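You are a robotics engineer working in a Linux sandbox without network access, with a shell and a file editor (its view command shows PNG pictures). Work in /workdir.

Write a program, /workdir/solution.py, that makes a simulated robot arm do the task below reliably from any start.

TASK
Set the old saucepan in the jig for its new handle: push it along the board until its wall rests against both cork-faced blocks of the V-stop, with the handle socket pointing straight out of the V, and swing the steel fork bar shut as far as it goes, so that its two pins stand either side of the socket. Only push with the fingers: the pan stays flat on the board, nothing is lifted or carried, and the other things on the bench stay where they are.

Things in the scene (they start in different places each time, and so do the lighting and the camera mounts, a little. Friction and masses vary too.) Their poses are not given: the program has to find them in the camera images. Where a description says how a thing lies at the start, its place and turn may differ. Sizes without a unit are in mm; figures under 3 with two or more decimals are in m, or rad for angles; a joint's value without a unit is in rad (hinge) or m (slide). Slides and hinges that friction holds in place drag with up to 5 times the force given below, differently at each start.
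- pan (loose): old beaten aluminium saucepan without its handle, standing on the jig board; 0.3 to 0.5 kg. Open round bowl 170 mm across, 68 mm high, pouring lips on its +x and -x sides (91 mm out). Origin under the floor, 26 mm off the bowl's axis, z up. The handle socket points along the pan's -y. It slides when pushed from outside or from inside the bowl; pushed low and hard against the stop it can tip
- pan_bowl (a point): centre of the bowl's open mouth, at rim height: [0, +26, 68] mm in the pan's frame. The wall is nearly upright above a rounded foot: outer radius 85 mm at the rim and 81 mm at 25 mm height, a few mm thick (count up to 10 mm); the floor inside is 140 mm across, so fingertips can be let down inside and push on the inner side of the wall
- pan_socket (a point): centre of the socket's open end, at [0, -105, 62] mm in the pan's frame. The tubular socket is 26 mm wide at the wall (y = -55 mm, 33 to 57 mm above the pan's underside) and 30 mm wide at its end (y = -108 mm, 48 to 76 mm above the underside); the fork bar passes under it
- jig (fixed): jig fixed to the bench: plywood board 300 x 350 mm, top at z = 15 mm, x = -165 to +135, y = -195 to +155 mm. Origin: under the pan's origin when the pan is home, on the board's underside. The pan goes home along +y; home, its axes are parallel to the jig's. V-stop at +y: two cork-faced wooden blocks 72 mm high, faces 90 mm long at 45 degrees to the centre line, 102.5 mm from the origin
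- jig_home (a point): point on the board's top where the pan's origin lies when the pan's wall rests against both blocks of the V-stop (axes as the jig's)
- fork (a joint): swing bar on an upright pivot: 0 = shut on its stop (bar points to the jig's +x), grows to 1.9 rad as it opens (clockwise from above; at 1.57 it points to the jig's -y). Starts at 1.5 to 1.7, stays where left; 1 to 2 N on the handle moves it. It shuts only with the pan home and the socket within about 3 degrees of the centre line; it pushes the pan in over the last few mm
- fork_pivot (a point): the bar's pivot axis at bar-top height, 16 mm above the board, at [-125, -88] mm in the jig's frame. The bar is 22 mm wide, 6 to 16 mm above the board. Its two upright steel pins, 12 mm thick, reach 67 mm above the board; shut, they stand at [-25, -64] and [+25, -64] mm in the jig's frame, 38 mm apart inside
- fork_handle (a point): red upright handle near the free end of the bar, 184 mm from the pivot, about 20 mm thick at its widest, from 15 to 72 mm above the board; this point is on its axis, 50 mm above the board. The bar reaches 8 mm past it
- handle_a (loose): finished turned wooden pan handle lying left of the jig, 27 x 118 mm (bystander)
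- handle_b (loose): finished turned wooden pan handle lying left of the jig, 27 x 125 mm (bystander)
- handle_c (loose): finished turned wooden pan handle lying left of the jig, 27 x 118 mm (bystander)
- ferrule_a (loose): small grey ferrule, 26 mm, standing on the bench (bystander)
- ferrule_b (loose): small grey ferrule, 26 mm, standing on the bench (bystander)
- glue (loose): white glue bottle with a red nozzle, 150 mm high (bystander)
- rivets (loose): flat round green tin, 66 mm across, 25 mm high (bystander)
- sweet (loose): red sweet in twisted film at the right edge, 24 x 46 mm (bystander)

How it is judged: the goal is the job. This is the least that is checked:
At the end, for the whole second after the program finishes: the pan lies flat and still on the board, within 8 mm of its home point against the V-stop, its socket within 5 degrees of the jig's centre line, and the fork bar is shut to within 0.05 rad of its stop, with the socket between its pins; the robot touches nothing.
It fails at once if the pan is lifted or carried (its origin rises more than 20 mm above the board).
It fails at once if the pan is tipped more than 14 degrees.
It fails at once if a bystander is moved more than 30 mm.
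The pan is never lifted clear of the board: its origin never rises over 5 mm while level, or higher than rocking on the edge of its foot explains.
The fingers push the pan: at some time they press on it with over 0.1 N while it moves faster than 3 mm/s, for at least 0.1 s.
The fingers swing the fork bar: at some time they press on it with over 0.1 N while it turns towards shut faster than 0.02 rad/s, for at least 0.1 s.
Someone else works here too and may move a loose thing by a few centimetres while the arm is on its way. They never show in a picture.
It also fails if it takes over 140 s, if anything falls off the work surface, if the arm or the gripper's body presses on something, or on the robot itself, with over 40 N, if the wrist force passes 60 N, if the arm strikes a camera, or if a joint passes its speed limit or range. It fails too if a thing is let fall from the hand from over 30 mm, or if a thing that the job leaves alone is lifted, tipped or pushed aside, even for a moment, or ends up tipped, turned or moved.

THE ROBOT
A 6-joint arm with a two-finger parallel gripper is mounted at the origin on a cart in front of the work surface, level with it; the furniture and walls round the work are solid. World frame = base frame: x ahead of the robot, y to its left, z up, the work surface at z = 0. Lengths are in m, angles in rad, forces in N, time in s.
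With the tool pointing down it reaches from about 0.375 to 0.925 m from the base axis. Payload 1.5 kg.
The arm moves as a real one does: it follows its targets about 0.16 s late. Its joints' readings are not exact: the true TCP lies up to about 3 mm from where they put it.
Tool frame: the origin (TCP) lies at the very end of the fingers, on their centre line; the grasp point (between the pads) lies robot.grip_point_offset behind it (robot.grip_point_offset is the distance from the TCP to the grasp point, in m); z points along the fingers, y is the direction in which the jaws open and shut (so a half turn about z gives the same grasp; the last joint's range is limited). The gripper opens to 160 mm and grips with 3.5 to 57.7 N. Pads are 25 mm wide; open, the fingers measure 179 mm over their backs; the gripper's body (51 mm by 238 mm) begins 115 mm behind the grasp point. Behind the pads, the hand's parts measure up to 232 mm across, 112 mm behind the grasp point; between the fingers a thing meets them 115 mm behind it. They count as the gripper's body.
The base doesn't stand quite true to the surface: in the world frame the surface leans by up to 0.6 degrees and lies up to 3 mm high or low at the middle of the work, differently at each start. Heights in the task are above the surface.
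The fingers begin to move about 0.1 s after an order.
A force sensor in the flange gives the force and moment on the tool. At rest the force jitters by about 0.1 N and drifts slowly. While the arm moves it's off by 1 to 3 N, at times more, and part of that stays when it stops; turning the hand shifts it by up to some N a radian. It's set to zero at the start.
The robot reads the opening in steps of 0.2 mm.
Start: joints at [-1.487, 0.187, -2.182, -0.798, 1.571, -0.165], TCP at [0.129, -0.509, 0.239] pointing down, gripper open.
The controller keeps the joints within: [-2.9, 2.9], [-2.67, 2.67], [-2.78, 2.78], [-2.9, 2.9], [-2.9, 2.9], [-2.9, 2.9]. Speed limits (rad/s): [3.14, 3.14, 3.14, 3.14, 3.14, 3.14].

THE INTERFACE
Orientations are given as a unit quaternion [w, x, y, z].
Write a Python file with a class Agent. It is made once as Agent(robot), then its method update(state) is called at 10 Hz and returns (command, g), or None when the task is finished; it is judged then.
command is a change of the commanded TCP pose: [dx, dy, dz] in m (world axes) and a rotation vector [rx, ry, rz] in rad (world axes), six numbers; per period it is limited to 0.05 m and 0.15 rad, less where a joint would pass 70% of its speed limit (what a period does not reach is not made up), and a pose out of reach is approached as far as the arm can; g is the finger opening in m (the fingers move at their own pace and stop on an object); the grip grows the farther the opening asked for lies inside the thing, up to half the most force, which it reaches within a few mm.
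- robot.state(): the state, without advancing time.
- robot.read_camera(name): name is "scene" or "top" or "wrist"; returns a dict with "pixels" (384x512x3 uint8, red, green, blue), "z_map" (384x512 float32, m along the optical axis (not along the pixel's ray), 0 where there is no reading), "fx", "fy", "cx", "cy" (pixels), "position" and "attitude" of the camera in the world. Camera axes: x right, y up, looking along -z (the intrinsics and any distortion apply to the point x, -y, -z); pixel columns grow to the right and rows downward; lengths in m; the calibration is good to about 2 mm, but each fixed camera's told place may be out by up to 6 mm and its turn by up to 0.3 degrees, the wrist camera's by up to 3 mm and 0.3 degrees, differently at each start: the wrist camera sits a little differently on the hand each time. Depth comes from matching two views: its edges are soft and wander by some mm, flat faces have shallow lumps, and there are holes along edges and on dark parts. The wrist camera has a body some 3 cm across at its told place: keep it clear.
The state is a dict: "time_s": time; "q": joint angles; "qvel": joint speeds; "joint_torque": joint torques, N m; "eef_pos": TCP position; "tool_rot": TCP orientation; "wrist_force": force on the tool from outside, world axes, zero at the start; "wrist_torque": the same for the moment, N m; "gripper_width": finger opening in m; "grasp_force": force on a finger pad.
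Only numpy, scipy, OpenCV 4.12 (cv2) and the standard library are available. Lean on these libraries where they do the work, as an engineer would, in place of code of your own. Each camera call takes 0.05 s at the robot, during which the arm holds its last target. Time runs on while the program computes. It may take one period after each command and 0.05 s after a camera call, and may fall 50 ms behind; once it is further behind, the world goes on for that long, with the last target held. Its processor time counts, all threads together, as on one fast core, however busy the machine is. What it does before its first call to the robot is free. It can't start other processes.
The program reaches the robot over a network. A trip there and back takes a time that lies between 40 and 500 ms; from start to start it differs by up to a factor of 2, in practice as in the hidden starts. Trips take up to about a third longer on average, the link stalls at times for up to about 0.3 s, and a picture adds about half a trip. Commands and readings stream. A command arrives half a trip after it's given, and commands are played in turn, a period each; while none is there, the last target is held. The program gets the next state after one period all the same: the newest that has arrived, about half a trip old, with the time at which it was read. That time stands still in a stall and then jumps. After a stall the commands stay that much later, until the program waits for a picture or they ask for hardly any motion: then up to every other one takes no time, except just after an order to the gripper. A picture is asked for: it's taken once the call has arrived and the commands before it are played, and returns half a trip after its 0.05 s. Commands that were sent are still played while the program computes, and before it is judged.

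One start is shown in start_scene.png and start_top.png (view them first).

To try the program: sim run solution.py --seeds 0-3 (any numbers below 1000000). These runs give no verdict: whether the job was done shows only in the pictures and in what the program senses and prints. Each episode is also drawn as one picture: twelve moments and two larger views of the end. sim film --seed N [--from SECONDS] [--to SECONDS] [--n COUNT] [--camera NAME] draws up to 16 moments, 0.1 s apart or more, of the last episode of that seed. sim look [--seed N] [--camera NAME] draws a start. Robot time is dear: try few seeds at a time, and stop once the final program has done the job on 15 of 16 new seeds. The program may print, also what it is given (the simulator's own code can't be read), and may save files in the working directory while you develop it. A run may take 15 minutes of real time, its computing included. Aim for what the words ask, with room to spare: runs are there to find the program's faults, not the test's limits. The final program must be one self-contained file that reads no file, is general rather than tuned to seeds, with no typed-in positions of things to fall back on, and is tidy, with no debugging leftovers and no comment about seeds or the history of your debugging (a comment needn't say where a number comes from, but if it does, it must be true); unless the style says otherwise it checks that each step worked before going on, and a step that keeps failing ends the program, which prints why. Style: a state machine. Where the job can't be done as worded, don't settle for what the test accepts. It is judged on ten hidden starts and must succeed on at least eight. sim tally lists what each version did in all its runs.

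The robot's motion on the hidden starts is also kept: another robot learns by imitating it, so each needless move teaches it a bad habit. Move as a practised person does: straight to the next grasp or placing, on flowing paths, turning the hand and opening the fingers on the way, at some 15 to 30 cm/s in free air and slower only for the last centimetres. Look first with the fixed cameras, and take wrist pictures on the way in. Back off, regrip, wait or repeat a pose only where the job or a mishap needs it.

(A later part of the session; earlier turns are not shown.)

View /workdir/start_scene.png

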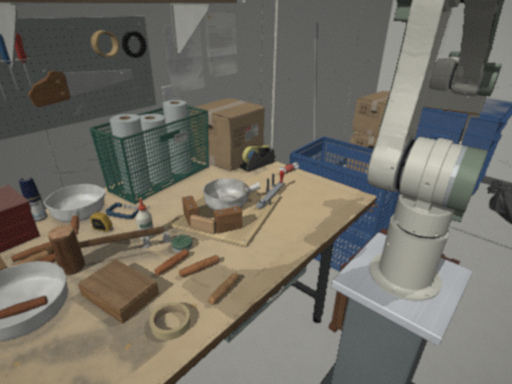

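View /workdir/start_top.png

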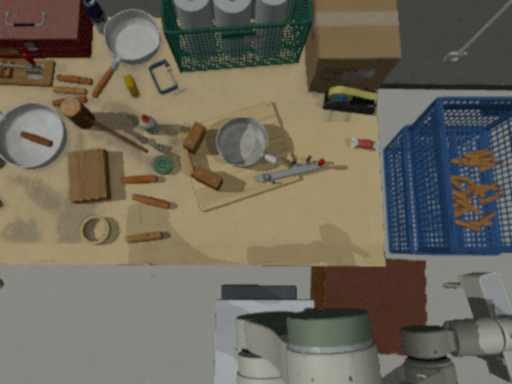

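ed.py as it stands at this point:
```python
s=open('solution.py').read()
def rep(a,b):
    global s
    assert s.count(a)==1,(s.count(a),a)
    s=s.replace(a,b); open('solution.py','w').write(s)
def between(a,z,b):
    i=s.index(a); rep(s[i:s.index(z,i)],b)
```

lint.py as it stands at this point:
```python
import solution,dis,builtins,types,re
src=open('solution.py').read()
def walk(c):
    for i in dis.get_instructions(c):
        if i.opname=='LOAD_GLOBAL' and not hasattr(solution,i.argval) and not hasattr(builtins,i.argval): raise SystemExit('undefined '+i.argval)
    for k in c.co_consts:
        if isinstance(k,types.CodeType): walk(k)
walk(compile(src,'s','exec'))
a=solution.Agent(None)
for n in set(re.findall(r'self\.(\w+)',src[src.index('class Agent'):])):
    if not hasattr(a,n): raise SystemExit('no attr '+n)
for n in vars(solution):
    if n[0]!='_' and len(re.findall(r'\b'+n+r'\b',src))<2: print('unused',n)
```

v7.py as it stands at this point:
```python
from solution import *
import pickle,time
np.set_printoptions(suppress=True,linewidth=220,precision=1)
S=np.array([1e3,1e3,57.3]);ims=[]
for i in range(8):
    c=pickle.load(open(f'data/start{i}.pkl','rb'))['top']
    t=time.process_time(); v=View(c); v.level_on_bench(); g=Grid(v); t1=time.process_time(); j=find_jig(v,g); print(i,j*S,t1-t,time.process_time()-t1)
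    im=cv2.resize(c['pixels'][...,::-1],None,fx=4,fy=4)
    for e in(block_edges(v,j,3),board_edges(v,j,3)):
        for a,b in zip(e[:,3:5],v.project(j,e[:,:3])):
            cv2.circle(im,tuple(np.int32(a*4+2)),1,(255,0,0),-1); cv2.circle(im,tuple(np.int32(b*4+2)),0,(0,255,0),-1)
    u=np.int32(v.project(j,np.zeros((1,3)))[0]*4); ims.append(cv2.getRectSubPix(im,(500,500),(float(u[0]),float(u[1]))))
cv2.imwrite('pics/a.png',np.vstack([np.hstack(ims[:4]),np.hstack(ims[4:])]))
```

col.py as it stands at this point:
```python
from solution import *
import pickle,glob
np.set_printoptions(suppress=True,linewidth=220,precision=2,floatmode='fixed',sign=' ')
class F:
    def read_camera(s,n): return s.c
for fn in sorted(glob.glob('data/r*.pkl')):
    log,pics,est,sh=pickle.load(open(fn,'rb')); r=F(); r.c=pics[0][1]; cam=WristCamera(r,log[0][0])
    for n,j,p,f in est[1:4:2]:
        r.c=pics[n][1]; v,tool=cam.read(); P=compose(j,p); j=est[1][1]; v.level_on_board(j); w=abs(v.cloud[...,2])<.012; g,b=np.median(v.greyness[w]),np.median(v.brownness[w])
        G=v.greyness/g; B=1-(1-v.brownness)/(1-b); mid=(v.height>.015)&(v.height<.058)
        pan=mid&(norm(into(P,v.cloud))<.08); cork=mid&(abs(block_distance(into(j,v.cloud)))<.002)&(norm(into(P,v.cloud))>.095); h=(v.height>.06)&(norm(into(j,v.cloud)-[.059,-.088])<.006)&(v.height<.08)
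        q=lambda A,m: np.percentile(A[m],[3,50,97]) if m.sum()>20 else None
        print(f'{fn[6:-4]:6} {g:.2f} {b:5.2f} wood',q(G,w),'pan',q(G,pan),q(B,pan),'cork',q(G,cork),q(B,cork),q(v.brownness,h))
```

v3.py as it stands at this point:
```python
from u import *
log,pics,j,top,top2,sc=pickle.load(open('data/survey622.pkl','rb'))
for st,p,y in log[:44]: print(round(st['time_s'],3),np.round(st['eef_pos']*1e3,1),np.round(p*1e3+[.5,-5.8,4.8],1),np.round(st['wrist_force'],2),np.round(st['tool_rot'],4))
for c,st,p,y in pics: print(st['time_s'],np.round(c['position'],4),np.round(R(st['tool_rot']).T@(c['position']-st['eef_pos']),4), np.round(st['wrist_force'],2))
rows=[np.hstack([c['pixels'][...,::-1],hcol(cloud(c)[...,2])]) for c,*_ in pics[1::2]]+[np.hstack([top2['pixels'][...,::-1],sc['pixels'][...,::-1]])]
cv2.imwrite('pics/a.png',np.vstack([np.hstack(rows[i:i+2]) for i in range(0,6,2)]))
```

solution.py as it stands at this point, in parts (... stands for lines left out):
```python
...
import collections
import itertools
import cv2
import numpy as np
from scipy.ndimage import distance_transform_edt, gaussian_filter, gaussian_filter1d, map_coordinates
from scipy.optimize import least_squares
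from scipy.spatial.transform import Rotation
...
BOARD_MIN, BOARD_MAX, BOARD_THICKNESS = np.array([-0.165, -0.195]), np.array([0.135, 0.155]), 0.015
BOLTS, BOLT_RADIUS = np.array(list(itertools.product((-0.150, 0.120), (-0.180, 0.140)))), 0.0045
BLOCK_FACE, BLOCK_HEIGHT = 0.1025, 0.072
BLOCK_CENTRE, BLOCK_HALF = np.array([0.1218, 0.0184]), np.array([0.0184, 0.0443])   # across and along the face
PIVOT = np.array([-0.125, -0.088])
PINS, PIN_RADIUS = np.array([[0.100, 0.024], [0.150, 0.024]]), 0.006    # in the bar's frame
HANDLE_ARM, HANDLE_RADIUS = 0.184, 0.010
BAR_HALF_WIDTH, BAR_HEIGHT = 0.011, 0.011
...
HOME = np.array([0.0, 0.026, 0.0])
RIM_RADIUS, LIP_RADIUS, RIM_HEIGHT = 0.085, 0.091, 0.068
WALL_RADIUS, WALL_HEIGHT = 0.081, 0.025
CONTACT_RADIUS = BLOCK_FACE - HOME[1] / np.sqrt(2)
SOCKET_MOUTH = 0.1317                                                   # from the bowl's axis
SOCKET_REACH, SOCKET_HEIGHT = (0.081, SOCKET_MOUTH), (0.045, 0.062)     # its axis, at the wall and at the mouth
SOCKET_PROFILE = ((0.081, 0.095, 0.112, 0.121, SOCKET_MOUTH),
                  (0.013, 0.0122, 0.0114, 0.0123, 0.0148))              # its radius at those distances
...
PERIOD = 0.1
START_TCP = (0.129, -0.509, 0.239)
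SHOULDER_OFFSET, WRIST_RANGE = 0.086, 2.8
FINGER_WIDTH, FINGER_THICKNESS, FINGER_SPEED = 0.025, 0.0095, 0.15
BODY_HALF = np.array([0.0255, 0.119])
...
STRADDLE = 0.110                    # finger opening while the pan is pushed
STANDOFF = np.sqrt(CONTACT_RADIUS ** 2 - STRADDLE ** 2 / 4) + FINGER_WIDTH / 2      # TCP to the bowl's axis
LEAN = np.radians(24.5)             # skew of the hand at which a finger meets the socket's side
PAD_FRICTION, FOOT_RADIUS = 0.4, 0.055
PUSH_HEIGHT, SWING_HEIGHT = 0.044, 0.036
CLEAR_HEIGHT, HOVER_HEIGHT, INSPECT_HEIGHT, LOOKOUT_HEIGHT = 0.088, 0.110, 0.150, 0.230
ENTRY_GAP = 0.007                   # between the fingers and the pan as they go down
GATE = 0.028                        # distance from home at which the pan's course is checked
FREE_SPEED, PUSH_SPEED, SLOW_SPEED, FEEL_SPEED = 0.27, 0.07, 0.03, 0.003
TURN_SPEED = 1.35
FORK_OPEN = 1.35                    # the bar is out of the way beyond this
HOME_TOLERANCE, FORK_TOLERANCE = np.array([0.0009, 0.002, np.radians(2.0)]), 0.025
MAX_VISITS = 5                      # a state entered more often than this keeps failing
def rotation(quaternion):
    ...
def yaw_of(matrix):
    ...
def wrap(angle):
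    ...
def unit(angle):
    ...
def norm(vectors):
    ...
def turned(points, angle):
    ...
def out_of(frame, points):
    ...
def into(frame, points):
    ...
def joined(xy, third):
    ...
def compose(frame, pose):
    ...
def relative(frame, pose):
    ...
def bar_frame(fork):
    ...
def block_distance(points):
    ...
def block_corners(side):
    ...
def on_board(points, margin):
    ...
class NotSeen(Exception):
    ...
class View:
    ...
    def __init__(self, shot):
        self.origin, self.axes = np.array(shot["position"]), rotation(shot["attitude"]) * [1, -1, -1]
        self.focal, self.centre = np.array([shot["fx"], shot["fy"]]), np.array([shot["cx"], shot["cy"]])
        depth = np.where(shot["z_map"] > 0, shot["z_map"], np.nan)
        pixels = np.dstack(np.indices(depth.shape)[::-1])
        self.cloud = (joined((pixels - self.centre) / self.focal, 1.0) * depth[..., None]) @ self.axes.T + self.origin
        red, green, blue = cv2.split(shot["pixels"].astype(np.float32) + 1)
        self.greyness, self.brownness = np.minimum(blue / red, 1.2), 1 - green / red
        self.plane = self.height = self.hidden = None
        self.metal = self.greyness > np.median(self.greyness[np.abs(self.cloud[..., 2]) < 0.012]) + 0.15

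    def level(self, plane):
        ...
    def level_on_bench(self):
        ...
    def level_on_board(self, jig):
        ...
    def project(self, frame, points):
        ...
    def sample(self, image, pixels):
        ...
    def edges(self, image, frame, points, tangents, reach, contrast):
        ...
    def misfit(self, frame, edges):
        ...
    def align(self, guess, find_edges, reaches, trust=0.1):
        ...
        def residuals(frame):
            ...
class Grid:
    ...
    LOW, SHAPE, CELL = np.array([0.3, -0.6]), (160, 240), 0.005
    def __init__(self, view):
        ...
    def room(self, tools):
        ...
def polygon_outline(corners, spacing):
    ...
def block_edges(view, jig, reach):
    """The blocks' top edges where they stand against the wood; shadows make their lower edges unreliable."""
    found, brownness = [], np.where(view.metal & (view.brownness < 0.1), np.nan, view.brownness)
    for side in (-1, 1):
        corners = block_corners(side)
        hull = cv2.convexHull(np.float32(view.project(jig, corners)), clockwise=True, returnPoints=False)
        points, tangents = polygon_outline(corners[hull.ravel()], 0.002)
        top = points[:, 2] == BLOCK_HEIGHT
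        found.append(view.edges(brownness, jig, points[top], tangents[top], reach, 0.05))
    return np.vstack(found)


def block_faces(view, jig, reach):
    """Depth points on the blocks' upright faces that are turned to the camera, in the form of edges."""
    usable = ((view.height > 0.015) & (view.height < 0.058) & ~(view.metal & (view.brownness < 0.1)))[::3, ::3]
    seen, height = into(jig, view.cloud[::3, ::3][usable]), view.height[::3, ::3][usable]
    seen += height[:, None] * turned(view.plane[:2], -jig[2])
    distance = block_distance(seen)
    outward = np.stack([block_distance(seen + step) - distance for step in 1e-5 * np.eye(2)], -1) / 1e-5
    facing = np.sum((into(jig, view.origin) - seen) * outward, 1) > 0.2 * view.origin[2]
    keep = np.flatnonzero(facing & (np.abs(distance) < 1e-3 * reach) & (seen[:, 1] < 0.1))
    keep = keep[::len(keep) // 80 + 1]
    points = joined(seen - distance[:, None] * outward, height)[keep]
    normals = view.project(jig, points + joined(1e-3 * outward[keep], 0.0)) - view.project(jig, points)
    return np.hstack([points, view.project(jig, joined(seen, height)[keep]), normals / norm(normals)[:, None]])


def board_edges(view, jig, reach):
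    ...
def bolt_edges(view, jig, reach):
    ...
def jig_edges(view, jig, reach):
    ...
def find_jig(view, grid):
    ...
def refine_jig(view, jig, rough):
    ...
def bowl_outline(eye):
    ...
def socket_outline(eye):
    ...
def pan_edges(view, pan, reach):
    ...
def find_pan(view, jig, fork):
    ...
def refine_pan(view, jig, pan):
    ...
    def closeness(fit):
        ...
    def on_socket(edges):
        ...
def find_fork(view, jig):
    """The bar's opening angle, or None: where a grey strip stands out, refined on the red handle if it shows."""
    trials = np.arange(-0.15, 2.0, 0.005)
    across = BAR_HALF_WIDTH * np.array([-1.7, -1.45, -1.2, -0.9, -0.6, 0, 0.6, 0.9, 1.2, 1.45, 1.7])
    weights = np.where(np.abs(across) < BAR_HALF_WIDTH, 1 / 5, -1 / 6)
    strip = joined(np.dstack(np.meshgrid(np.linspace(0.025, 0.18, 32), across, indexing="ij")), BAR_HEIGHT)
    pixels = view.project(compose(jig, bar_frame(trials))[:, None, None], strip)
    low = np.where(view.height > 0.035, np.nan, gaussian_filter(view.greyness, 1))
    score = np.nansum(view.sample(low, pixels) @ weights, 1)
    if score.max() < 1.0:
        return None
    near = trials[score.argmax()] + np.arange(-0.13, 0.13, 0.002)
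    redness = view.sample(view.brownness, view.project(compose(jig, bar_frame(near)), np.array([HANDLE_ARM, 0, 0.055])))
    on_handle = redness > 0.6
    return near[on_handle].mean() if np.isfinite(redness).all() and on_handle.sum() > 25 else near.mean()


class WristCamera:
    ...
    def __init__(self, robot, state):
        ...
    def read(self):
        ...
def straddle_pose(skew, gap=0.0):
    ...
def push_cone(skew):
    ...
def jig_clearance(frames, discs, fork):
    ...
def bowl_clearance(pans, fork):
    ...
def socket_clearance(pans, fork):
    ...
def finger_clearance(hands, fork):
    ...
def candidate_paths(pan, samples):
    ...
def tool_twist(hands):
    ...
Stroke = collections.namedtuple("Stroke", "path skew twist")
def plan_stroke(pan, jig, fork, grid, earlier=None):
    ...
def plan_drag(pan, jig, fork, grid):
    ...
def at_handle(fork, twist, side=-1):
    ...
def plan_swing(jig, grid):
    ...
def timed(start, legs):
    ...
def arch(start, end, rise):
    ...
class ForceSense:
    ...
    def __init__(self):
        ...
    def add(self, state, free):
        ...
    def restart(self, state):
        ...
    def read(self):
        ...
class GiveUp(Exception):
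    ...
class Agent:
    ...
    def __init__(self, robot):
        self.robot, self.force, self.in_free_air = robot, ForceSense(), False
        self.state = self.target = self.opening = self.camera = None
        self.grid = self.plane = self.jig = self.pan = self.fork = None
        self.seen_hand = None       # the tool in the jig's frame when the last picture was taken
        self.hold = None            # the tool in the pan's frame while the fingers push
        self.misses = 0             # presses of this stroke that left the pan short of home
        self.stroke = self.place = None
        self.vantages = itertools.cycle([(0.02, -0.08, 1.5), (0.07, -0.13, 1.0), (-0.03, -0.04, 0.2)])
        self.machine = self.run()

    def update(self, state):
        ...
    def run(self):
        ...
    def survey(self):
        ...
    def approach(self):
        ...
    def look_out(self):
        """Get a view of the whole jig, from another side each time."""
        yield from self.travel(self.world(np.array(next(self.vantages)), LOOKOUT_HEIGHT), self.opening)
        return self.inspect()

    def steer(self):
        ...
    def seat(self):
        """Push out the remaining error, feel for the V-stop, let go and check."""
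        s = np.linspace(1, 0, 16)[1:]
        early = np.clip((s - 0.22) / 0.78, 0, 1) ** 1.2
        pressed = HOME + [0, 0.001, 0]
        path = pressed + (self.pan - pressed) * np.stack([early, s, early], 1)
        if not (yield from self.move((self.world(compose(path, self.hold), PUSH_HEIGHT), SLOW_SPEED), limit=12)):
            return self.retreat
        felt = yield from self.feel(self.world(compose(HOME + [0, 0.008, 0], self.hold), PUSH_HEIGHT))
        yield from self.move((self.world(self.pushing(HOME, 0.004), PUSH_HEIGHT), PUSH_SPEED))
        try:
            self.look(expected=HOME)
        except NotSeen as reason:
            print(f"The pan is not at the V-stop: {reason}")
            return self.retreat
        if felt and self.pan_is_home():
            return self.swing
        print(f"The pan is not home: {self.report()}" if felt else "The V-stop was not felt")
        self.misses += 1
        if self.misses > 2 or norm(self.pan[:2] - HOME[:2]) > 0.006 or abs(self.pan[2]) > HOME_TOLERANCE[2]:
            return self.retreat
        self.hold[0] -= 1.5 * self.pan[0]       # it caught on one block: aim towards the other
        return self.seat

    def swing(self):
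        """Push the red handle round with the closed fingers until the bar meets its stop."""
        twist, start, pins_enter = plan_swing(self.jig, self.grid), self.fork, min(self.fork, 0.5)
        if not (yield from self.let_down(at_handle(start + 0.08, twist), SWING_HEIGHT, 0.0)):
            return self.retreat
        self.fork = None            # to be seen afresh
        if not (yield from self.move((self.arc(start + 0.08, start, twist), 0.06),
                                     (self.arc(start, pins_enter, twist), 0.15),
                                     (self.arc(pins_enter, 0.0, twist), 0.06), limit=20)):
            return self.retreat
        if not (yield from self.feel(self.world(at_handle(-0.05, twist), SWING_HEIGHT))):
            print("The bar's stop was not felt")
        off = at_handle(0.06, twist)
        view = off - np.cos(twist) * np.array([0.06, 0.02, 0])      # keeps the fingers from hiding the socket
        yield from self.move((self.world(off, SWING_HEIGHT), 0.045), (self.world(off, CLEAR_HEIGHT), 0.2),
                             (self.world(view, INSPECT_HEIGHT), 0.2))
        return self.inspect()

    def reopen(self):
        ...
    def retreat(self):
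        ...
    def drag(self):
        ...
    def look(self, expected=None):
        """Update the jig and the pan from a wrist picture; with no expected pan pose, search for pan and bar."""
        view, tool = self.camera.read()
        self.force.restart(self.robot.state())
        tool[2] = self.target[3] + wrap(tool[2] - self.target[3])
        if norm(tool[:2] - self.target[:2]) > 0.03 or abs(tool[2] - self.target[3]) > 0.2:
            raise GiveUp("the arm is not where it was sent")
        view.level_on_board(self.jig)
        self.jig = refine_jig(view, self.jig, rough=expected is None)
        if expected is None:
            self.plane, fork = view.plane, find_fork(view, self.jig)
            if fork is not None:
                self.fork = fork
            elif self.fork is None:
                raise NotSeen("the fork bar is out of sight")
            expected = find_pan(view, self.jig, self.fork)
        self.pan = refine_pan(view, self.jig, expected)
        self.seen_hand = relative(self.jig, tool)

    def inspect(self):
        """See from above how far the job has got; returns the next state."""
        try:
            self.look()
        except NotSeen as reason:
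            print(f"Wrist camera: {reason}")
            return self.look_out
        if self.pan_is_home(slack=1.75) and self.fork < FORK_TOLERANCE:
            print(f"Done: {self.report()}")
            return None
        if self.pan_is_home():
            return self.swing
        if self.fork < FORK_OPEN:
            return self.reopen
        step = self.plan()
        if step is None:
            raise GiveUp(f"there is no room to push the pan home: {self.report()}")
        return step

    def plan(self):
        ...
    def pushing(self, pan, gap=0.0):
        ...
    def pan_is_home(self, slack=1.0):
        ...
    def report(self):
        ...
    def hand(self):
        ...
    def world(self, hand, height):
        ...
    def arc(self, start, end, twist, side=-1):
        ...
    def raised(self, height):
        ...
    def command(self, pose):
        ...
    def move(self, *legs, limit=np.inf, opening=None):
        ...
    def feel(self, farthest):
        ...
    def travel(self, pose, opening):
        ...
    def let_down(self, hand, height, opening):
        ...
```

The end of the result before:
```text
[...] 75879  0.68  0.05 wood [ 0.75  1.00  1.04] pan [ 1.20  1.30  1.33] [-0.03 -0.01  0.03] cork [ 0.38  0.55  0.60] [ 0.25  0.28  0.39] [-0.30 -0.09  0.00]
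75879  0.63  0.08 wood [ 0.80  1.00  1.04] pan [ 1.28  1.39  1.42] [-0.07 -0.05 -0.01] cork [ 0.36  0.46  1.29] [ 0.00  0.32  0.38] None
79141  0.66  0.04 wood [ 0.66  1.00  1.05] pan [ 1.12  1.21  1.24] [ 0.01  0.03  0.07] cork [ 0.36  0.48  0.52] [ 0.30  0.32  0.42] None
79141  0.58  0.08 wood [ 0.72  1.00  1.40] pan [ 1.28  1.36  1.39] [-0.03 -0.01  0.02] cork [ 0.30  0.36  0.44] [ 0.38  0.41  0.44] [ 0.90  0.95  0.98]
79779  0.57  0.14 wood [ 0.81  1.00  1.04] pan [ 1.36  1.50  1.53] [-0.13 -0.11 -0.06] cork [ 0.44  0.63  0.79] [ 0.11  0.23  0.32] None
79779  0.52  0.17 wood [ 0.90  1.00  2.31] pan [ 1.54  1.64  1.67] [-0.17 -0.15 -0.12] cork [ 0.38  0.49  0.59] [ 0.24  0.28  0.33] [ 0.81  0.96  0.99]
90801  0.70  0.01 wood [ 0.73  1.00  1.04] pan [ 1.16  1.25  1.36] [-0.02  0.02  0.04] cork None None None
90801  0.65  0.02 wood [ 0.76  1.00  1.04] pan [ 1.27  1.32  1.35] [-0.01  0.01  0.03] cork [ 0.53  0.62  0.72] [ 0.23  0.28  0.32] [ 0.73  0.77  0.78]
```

```bash
cd /workdir; python3 - <<'E'
from ed import *
rep('''        self.metal = self.greyness > np.median(self.greyness[np.abs(self.cloud[..., 2]) < 0.012]) + 0.15
''','''        bench = np.median(self.greyness[np.abs(self.cloud[..., 2]) < 0.025])       # follows the light's colour
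        self.metal, self.brown = self.greyness > 1.15 * bench, self.greyness < 0.92 * bench
''')
rep('np.where(view.metal & (view.brownness < 0.1), np.nan','np.where(view.metal, np.nan')
rep('& ~(view.metal & (view.brownness < 0.1)))','& view.brown)')
rep('redness > 0.6','redness > 0.5')
rep('rough=expected is None','rough=expected is None and not self.jig_felt')
rep('''        if felt and self.pan_is_home():
''','''        self.jig_felt = felt and self.pan_is_home()
        if self.jig_felt:
''')
rep('        self.misses = 0  ','        self.jig_felt = False       # touch has confirmed where the V-stop is\n        self.misses = 0  ')
rep('''LOOKOUT_HEIGHT), self.opening)
        return self.inspect()''','''LOOKOUT_HEIGHT), self.opening)
        return self.inspect(whole_view=True)''')
rep('def inspect(self):','def inspect(self, whole_view=False):')
rep('''            return self.reopen
''','''            print(f"The bar is in the way of a pan that is not home: {self.report()}")
            return self.reopen if whole_view else self.look_out
''')
rep('''        if self.pan_is_home():
            return self.swing
''','''        if self.pan_is_home():
            print(f"The bar is not shut: {self.report()}")
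            return self.swing
''')
E
cat > stress3.py <<'E'
from solution import *
import pickle,glob
from multiprocessing import Pool
np.set_printoptions(suppress=True,linewidth=220,precision=1)
S=np.array([1e3,1e3,57.3])
class F:
    def read_camera(s,n): return s.c
def job(fn):
    log,pics,est,sh=pickle.load(open(fn,'rb')); r=F(); r.c=pics[0][1]; cam=WristCamera(r,log[0][0])
    v=View(pics[1][1]); v.level_on_bench(); J=find_jig(v,Grid(v)); f0=find_fork(v,J); find_pan(v,J,f0); o=f'{fn[6:-4]:6}'
    for k,(n,j,p,f) in enumerate(est[:4]):
        r.c=pics[n][1]; v,tool=cam.read(); v.level_on_board(J); J=refine_jig(v,J,k==0)
        D=[relative(J,refine_jig(v,J+np.r_[.014*unit(a),.012*np.cos(3*a)],True))*S for a in np.arange(0,6.28,1.047)] if k in(0,3) else [[0]]
        if k==0: o+=f' dfork {(find_fork(v,J) or np.nan)-f0:6.3f}'
        o+=f' | {abs(np.array(D)).max():.1f}'+(f' {refine_pan(v,J,find_pan(v,J,f) if k==3 else relative(J,compose(j,p)))*S}' if k>1 else '')+(f' {find_fork(v,J):.3f}' if k==3 else '')
    return o
with Pool(4) as p: print('\n'.join(p.map(job,sorted(glob.glob('data/r*.pkl')))))
E
python3 lint.py; OMP_NUM_THREADS=1 python3 stress3.py; python3 v7.py
```

```text
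unused Agent
0 [546.4  82.4   8.7] 0.04360286000000002 0.12156509000000004
1 [624.1 116.9  27.6] 0.03556876099999995 0.12511962200000015
2 [669.8  48.4  10.3] 0.03530645100000007 0.1201218519999998
3 [648.3 150.8  20.4] 0.053547648999999975 0.17553723700000012
4 [662.6 217.3   9.9] 0.046567712000000094 0.17342884299999994
5 [590.3  29.4  14.2] 0.048069488000000105 0.17335238800000008
6 [565.5  57.7  16.2] 0.048272081999999994 0.17556788600000006
7 [655.4 160.7  13.4] 0.04818843000000017 0.17082377199999987
multiprocessing.pool.RemoteTraceback: 
"""
Traceback (most recent call last):
  File "/workdir/stress3.py", line 15, in job
    o+=f' | {abs(np.array(D)).max():.1f}'+(f' {refine_pan(v,J,find_pan(v,J,f) if k==3 else relative(J,compose(j,p)))*S}' if k>1 else '')+(f' {find_fork(v,J):.3f}' if k==3 else '')
                                                                                                                                             ^^^^^^^^^^^^^^^^^^^^
TypeError: unsupported format string passed to NoneType.__format__
"""

The above exception was the direct cause of the following exception:

Traceback (most recent call last):
  File "/workdir/stress3.py", line 17, in <module>
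    with Pool(4) as p: print('\n'.join(p.map(job,sorted(glob.glob('data/r*.pkl')))))
                                       ~~~~~^^^^^^^^^^^^^^^^^^^^^^^^^^^^^^^^^^^^^^
TypeError: unsupported format string passed to NoneType.__format__
```

```bash
cd /workdir; sed -i 's/{find_fork(v,J):.3f}/{find_fork(v,J) or np.nan:.3f} z{pics[n][3][2]:.2f}/' stress3.py; OMP_NUM_THREADS=1 python3 stress3.py; cat > fs.py <<'E'
import solution,pickle,glob,inspect
from solution import *
exec(inspect.getsource(find_fork).replace('    if score.max() < 1.0:','    return round(score.max(),2),round(trials[score.argmax()],2),round(score[abs(trials-trials[score.argmax()])>.3].max(),2)\n    if 0:'))
class F:
    def read_camera(s,n): return s.c
for fn in sorted(glob.glob('data/r*.pkl')):
    log,pics,est,sh=pickle.load(open(fn,'rb')); r=F(); r.c=pics[0][1]; cam=WristCamera(r,log[0][0])
    v=View(pics[1][1]); v.level_on_bench(); o=[find_fork(v,find_jig(v,Grid(v)))]
    for n,j,p,f in est[0:4:3]: r.c=pics[n][1]; v,_=cam.read(); j=est[1][1]; v.level_on_board(j); o.append(find_fork(v,j))
    print(fn,*[np.array(x) for x in o])
E
python3 fs.py
```

```text
10778  dfork  0.007 | 0.1 | 0.0 | 0.0 [ 0.1 25.9  0.2] | 0.1 [-0.2 26.4  0.3] -0.003 z0.17
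12966  dfork    nan | 0.0 | 0.0 | 0.0 [-0.1 25.4  0.7]
14348  dfork  0.005 | 0.0 | 0.0 | 0.0 [ 0.1 26.4  0.2] | 0.1 [-0.2 26.7  0.2] -0.006 z0.16
1493   dfork -0.001 | 0.1 | 0.0 | 0.0 [ 0.1 25.6 -0.1] | 0.1 [-0.  25.6 -0.1] 0.003 z0.16
19540  dfork  0.004 | 0.0 | 0.0 | 0.0 [ 0.1 25.7  0.1] | 0.1 [-0.2 25.6  0.1] 0.003 z0.17
23313  dfork  0.044 | 0.0 | 0.0 | 0.0 [ 0.4 25.9  0.1] | 0.2 [-0.1 26.1  0.2] -0.005 z0.16
23902  dfork -0.002 | 0.0 | 0.0 | 0.0 [ 0.2 25.6  0.4] | 0.1 [-0.  25.7  0.4] 0.003 z0.16
25607  dfork    nan | 0.0 | 0.0 | 0.0 [-0.1 25.3  0.6] | 0.3 [-0.1 25.5  0.2] 0.003 z0.17
41387  dfork    nan | 0.0 | 0.0 | 0.0 [ 0.3 25.5  0.9] | 0.1 [ 0.1 25.6  0.7] 0.006 z0.16
46103  dfork -0.005 | 0.0 | 0.0 | 0.0 [ 0.2 26.5  0.6] | 0.1 [-0.1 26.1  0.7] 1.613 z0.25
53546  dfork  0.014 | 0.0 | 0.0 | 0.0 [ 0.1 25.6 -0. ] | 0.2 [-0.2 26.5  0.1] -0.005 z0.16
54234  dfork  0.014 | 0.0 | 0.0 | 0.0 [ 1.7 24.1  0.4] | 0.0 [ 0.5 25.5  1.2] nan z0.06
56727  dfork  0.006 | 0.1 | 0.0 | 0.0 [ 0.2 25.3 -0.8] | 0.2 [ 0.1 25.4 -0.7] 0.004 z0.16
60571  dfork  0.023 | 0.0 | 0.0 | 0.0 [-0.1 25.6 -0.1] | 0.1 [ 0.1 25.7 -0.1] 0.003 z0.16
6939   dfork  0.012 | 0.1 | 0.0 | 0.0 [ 0.5 26.8 -0.4] | 0.2 [ 0.2 25.5 -0.2] 0.006 z0.16
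75879  dfork -0.003 | 0.1 | 0.0 | 0.0 [-0.6 26.4  3.8] | 0.0 [-0.5 26.8  4. ] 1.514 z0.17
79141  dfork  0.007 | 0.0 | 0.0 | 0.0 [ 0.1 25.8  0. ] | 0.1 [ 0.  25.8 -0. ] 0.003 z0.16
79779  dfork -0.001 | 0.1 | 0.0 | 0.0 [ 0.1 25.9  1.1] | 0.1 [-0.  25.8  1.1] 0.004 z0.16
90801  dfork    nan | 0.0 | 0.0 | 0.0 [-0.2 25.   0.4] | 0.2 [ 0.1 25.   0.2] 0.008 z0.17
data/r10778.pkl [6.18 1.56 0.36] [6.12 1.57 0.3 ] [ 2.7  -0.    0.15]
data/r12966.pkl [5.44 1.66 0.26] [0.22 1.26 0.16]
data/r14348.pkl [5.88 1.69 0.42] [6.52 1.69 0.35] [ 3.31 -0.01  0.07]
data/r1493.pkl [6.57 1.72 0.58] [5.58 1.7  0.12] [6.85 0.03 0.22]
data/r19540.pkl [6.17 1.64 0.48] [3.43 1.66 0.43] [6.03 0.02 0.26]
data/r23313.pkl [7.   1.56 0.44] [3.11 1.61 0.19] [ 2.75 -0.01  0.15]
data/r23902.pkl [5.63 1.51 0.39] [4.96 1.51 0.52] [6.44 0.02 0.22]
data/r25607.pkl [5.57 1.66 0.17] [0.06 0.38 0.02] [6.12 0.02 0.19]
data/r41387.pkl [5.11 1.64 0.29] [0.22 1.28 0.08] [5.85 0.01 0.44]
data/r46103.pkl [6.68 1.61 0.07] [7.53 1.6  0.03] [7.94 1.6  0.03]
data/r53546.pkl [6.93 1.53 0.35] [6.81 1.56 0.65] [ 3.2  -0.01  0.14]
data/r54234.pkl [6.35 1.6  0.38] [3.62 1.63 0.25] [0.07 0.93 0.01]
data/r56727.pkl [4.37 1.65 0.28] [2.36 1.66 0.28] [5.57 0.   0.19]
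data/r60571.pkl [6.54 1.62 0.25] [2.75 1.65 0.15] [6.   0.   0.29]
data/r6939.pkl [4.49 1.63 0.29] [4.74 1.63 0.53] [5.39 0.01 0.21]
data/r75879.pkl [5.15 1.53 0.38] [3.04 1.54 0.24] [1.58 1.52 0.29]
data/r79141.pkl [4.7  1.6  0.45] [4.8  1.61 0.58] [6.17 0.02 0.24]
data/r79779.pkl [6.25 1.56 0.36] [6.   1.56 0.08] [5.82 0.02 0.14]
data/r90801.pkl [4.75 1.58 0.25] [ 0.14 -0.04  0.03] [4.42 0.02 0.43]
```

```bash
cd /workdir; sed -i 's/start + 0.08/start + 0.1/' solution.py; python3 lint.py; md5sum solution.py; sim run solution.py --seeds 7000-7007 | grep -v "drawn\|printed"
```

```text
unused Agent
8b7edaa8d64d0250175d775a96ba3eca  solution.py
seed 7000: ran (22.01 s, 0.28 s of it while the program computed)
  peaks (forces smoothed over 0.04 s; joint_speed as a share of its limit): {'wrist_N': 10.65, 'joint_speed': 0.37}
    Done: pan 0.7 mm from home, socket +0.1 deg off the centre line, fork at -0.002 rad
seed 7001: ran (21.49 s, 0.26 s of it while the program computed)
  peaks (forces smoothed over 0.04 s; joint_speed as a share of its limit): {'wrist_N': 10.29, 'joint_speed': 0.32}
    Done: pan 0.3 mm from home, socket +0.2 deg off the centre line, fork at 0.004 rad
seed 7002: ran (21.92 s, 0.28 s of it while the program computed)
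  peaks (forces smoothed over 0.04 s; joint_speed as a share of its limit): {'wrist_N': 13.59, 'joint_speed': 0.3}
    Done: pan 0.4 mm from home, socket +0.2 deg off the centre line, fork at 0.004 rad
seed 7003: ran (22.5 s, 0.27 s of it while the program computed)
  peaks (forces smoothed over 0.04 s; joint_speed as a share of its limit): {'wrist_N': 10.09, 'joint_speed': 0.31}
    Done: pan 0.5 mm from home, socket +0.3 deg off the centre line, fork at 0.004 rad
seed 7004: ran (22.45 s, 0.25 s of it while the program computed)
  peaks (forces smoothed over 0.04 s; joint_speed as a share of its limit): {'wrist_N': 11.33, 'joint_speed': 0.32}
    Done: pan 0.3 mm from home, socket -0.1 deg off the centre line, fork at 0.004 rad
seed 7005: ran (23.45 s, 0.22 s of it while the program computed)
  peaks (forces smoothed over 0.04 s; joint_speed as a share of its limit): {'wrist_N': 11.87, 'joint_speed': 0.33}
    Done: pan 0.3 mm from home, socket +0.0 deg off the centre line, fork at 0.004 rad
seed 7006: ran (22.32 s, 0.24 s of it while the program computed)
  peaks (forces smoothed over 0.04 s; joint_speed as a share of its limit): {'wrist_N': 13.24, 'joint_speed': 0.32}
    Done: pan 0.9 mm from home, socket -0.6 deg off the centre line, fork at 0.005 rad
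seed 7007: ran (22.98 s, 0.23 s of it while the program computed)
  peaks (forces smoothed over 0.04 s; joint_speed as a share of its limit): {'wrist_N': 13.03, 'joint_speed': 0.32}
    Done: pan 0.5 mm from home, socket +0.2 deg off the centre line, fork at 0.004 rad
8 run
```

```bash
cd /workdir; sim run solution.py --seeds 7008-7015 | grep -v "drawn\|printed"; python3 -c "
import cv2,glob,numpy as np
o=[]
for s in range(7000,7016):
    m=cv2.resize(cv2.imread(glob.glob(f'pics/film_*_{s}.png')[0])[675:1000,:450],(480,346)); cv2.putText(m,str(s),(400,335),0,.8,(0,0,0),2); o.append(m)
cv2.imwrite('pics/a.png',np.vstack([np.hstack(o[i:i+4]) for i in range(0,16,4)]))"; sim tally | tail -3; sim film --seed 7005 --from 4.5 --to 21 --n 16 --camera wrist
```

View /workdir/pics/a.png

```text
seed 7008: ran (23.3 s, 0.28 s of it while the program computed)
  peaks (forces smoothed over 0.04 s; joint_speed as a share of its limit): {'wrist_N': 12.14, 'joint_speed': 0.33}
    Done: pan 0.5 mm from home, socket -0.0 deg off the centre line, fork at 0.004 rad
seed 7009: ran (23.68 s, 0.38 s of it while the program computed)
  peaks (forces smoothed over 0.04 s; joint_speed as a share of its limit): {'wrist_N': 16.82, 'joint_speed': 0.31}
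    Done: pan 0.7 mm from home, socket +0.2 deg off the centre line, fork at 0.004 rad
seed 7010: ran (22.47 s, 0.41 s of it while the program computed)
  peaks (forces smoothed over 0.04 s; joint_speed as a share of its limit): {'wrist_N': 10.89, 'joint_speed': 0.31}
    Done: pan 0.2 mm from home, socket +0.2 deg off the centre line, fork at 0.002 rad
seed 7011: ran (24.81 s, 0.38 s of it while the program computed)
  peaks (forces smoothed over 0.04 s; joint_speed as a share of its limit): {'wrist_N': 11.95, 'joint_speed': 0.38}
    Done: pan 0.6 mm from home, socket +0.2 deg off the centre line, fork at -0.007 rad
seed 7012: ran (23.92 s, 0.31 s of it while the program computed)
  peaks (forces smoothed over 0.04 s; joint_speed as a share of its limit): {'wrist_N': 8.87, 'joint_speed': 0.33}
    Done: pan 0.3 mm from home, socket +0.2 deg off the centre line, fork at 0.004 rad
seed 7013: ran (27.51 s, 0.27 s of it while the program computed)
  peaks (forces smoothed over 0.04 s; joint_speed as a share of its limit): {'wrist_N': 8.1, 'joint_speed': 0.35}
    Done: pan 0.4 mm from home, socket -0.0 deg off the centre line, fork at 0.004 rad
seed 7014: ran (23.55 s, 0.32 s of it while the program computed)
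  peaks (forces smoothed over 0.04 s; joint_speed as a share of its limit): {'wrist_N': 10.55, 'joint_speed': 0.32}
    Done: pan 0.5 mm from home, socket -0.0 deg off the centre line, fork at 0.006 rad
seed 7015: ran (23.47 s, 0.29 s of it while the program computed)
  peaks (forces smoothed over 0.04 s; joint_speed as a share of its limit): {'wrist_N': 14.15, 'joint_speed': 0.32}
    Done: pan 0.4 mm from home, socket -0.1 deg off the centre line, fork at 0.005 rad
8 run
version 13, solution.py: 8 runs, on seeds 5000-5007; peak wrist force 14 N, highest fall 0 mm, largest shift of a thing to be left alone 0 mm
version 14, dev.py: 1 runs, on seeds 5003; peak wrist force 9 N, highest fall 0 mm, largest shift of a thing to be left alone 0 mm
version 15, solution.py as it stands: 16 runs, on seeds 7000-7015; peak wrist force 17 N, highest fall 0 mm, largest shift of a thing to be left alone 0 mm
picture: /workdir/pics/part_0_7005.png
```

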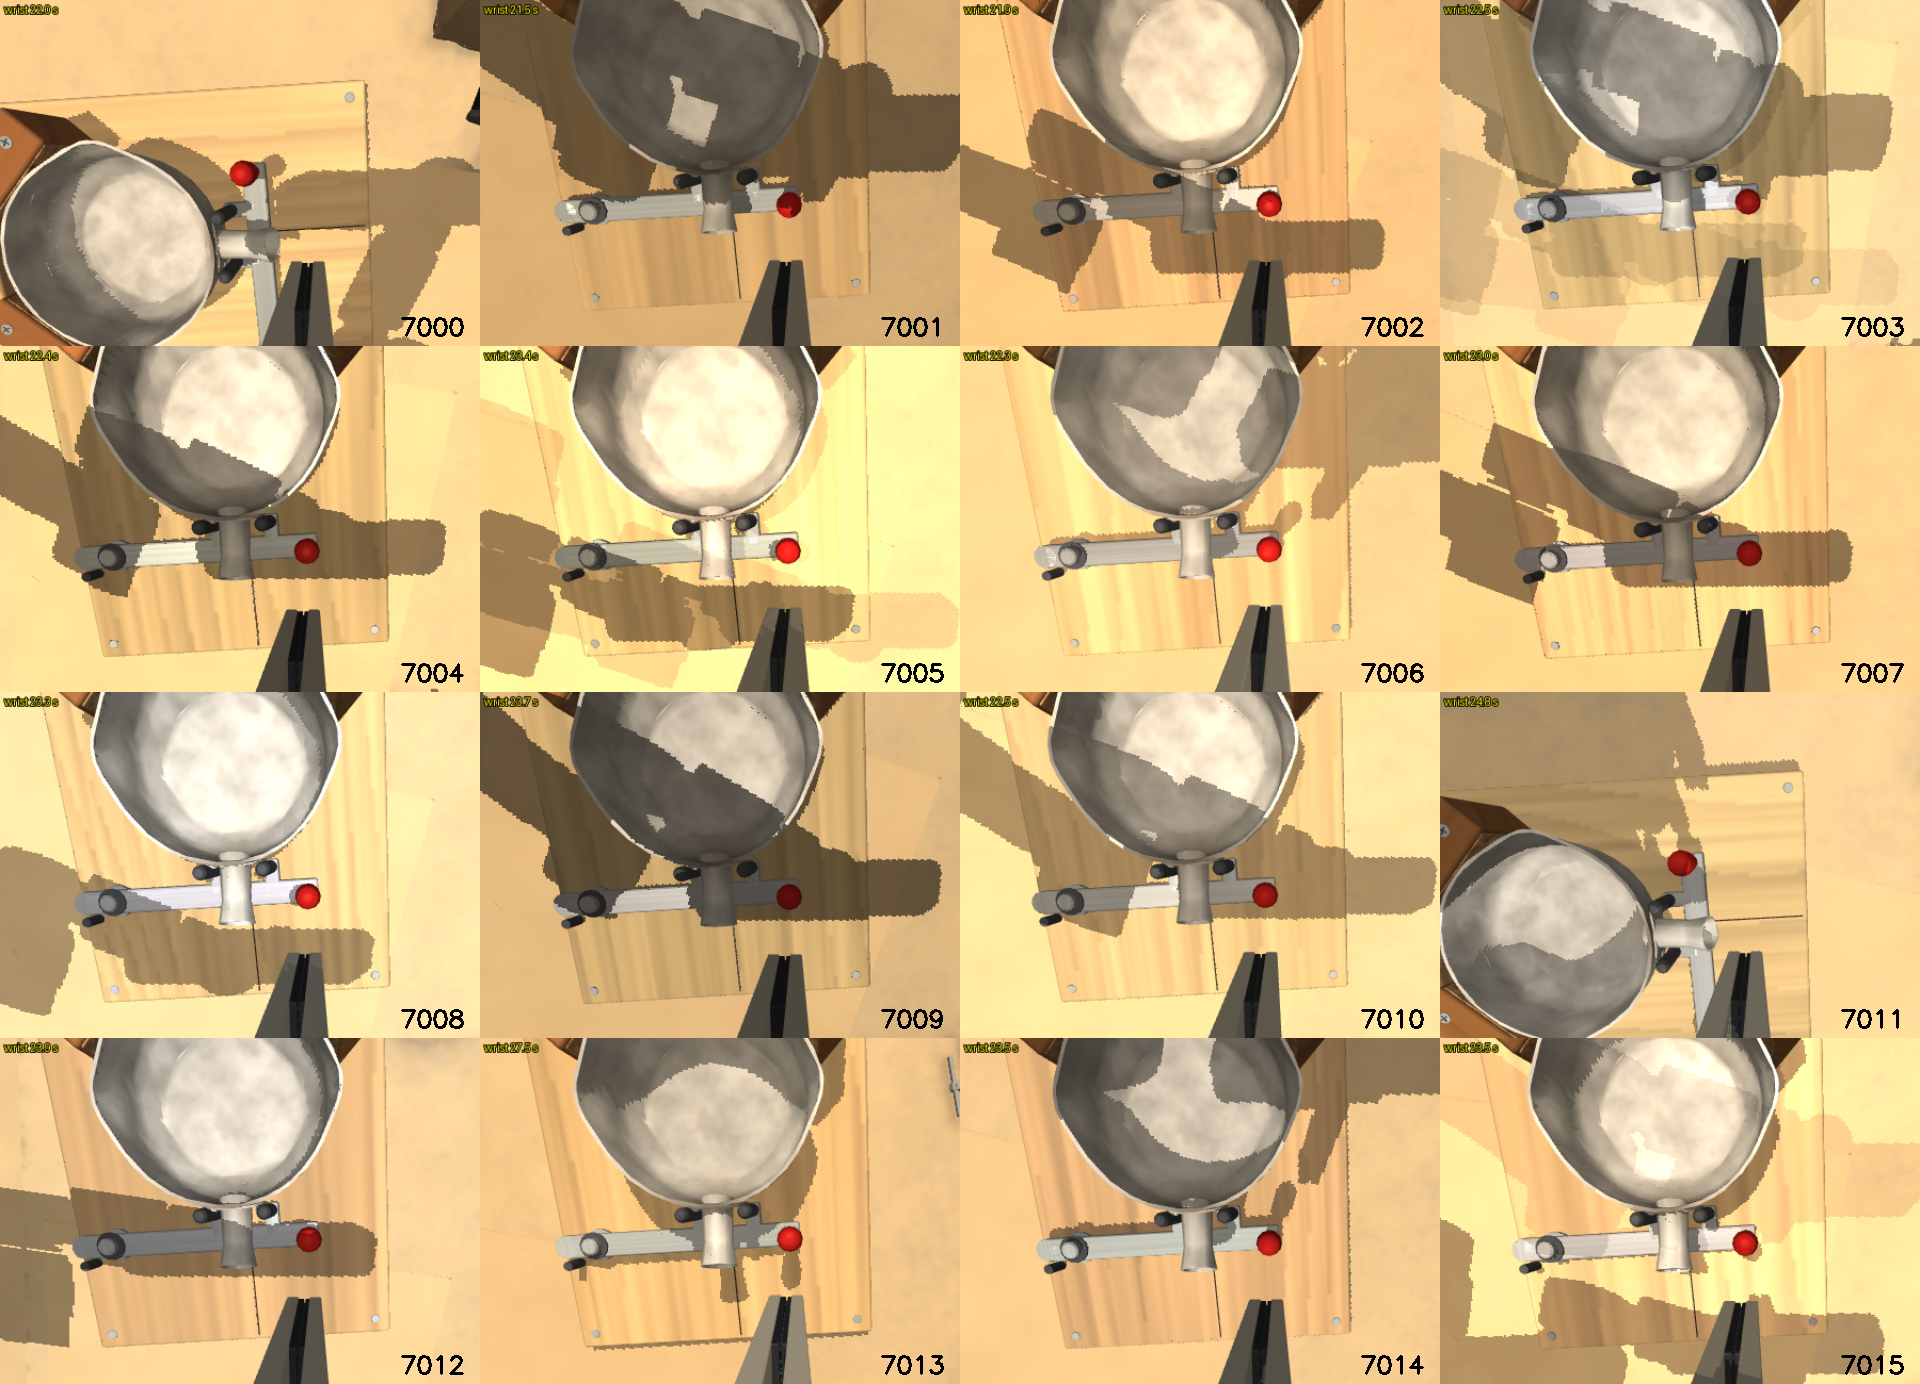

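View /workdir/pics/part_0_7005.png

```bash
cd /workdir; mkdir -p dev; for f in *.py *.txt *.sh; do [ $f = solution.py ] || mv $f dev/; done; mv data dev/; rm -rf __pycache__; md5sum solution.py; grep -n -i "seed\|pickle\|debug\|[^e]open(" solution.py; ls
```

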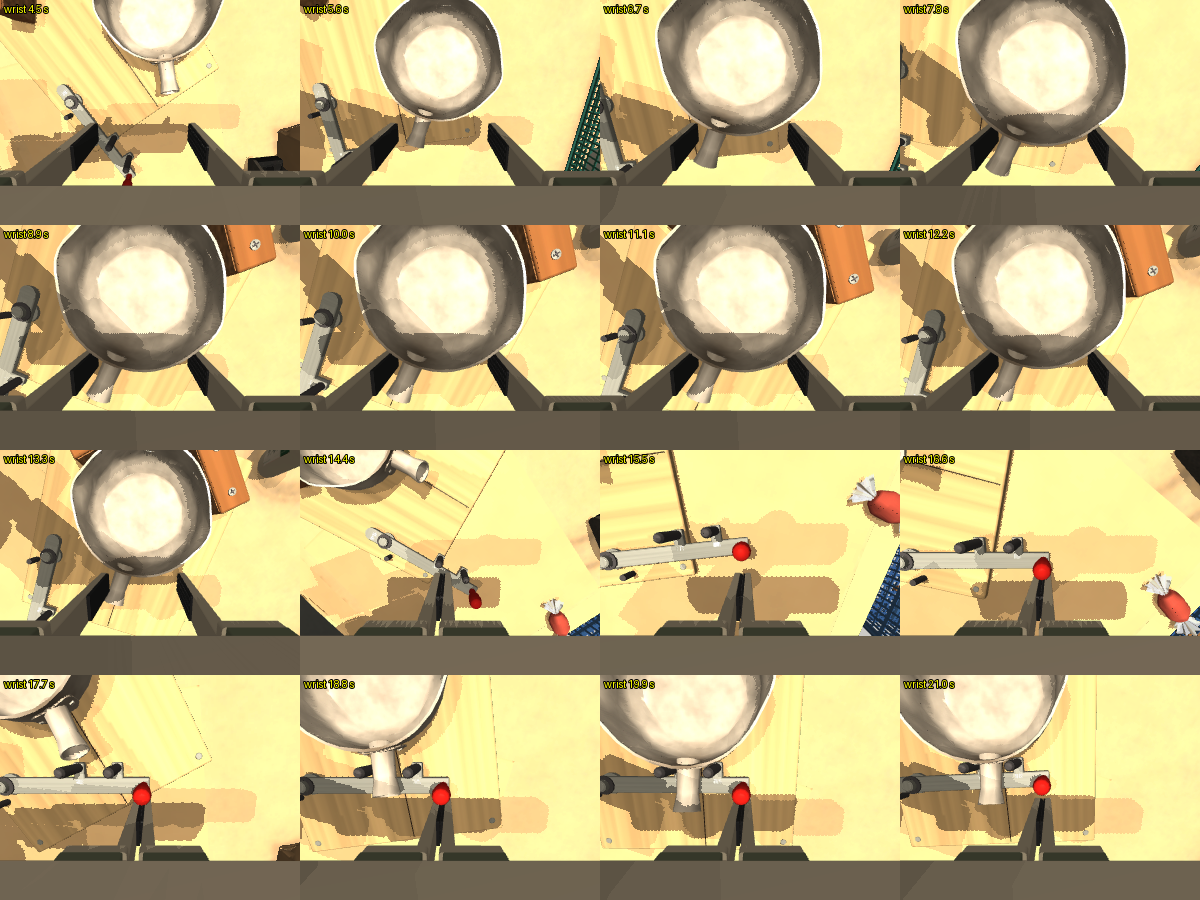

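```text
8b7edaa8d64d0250175d775a96ba3eca  solution.py
dev
pics
solution.py
start_scene.png
start_top.png
```

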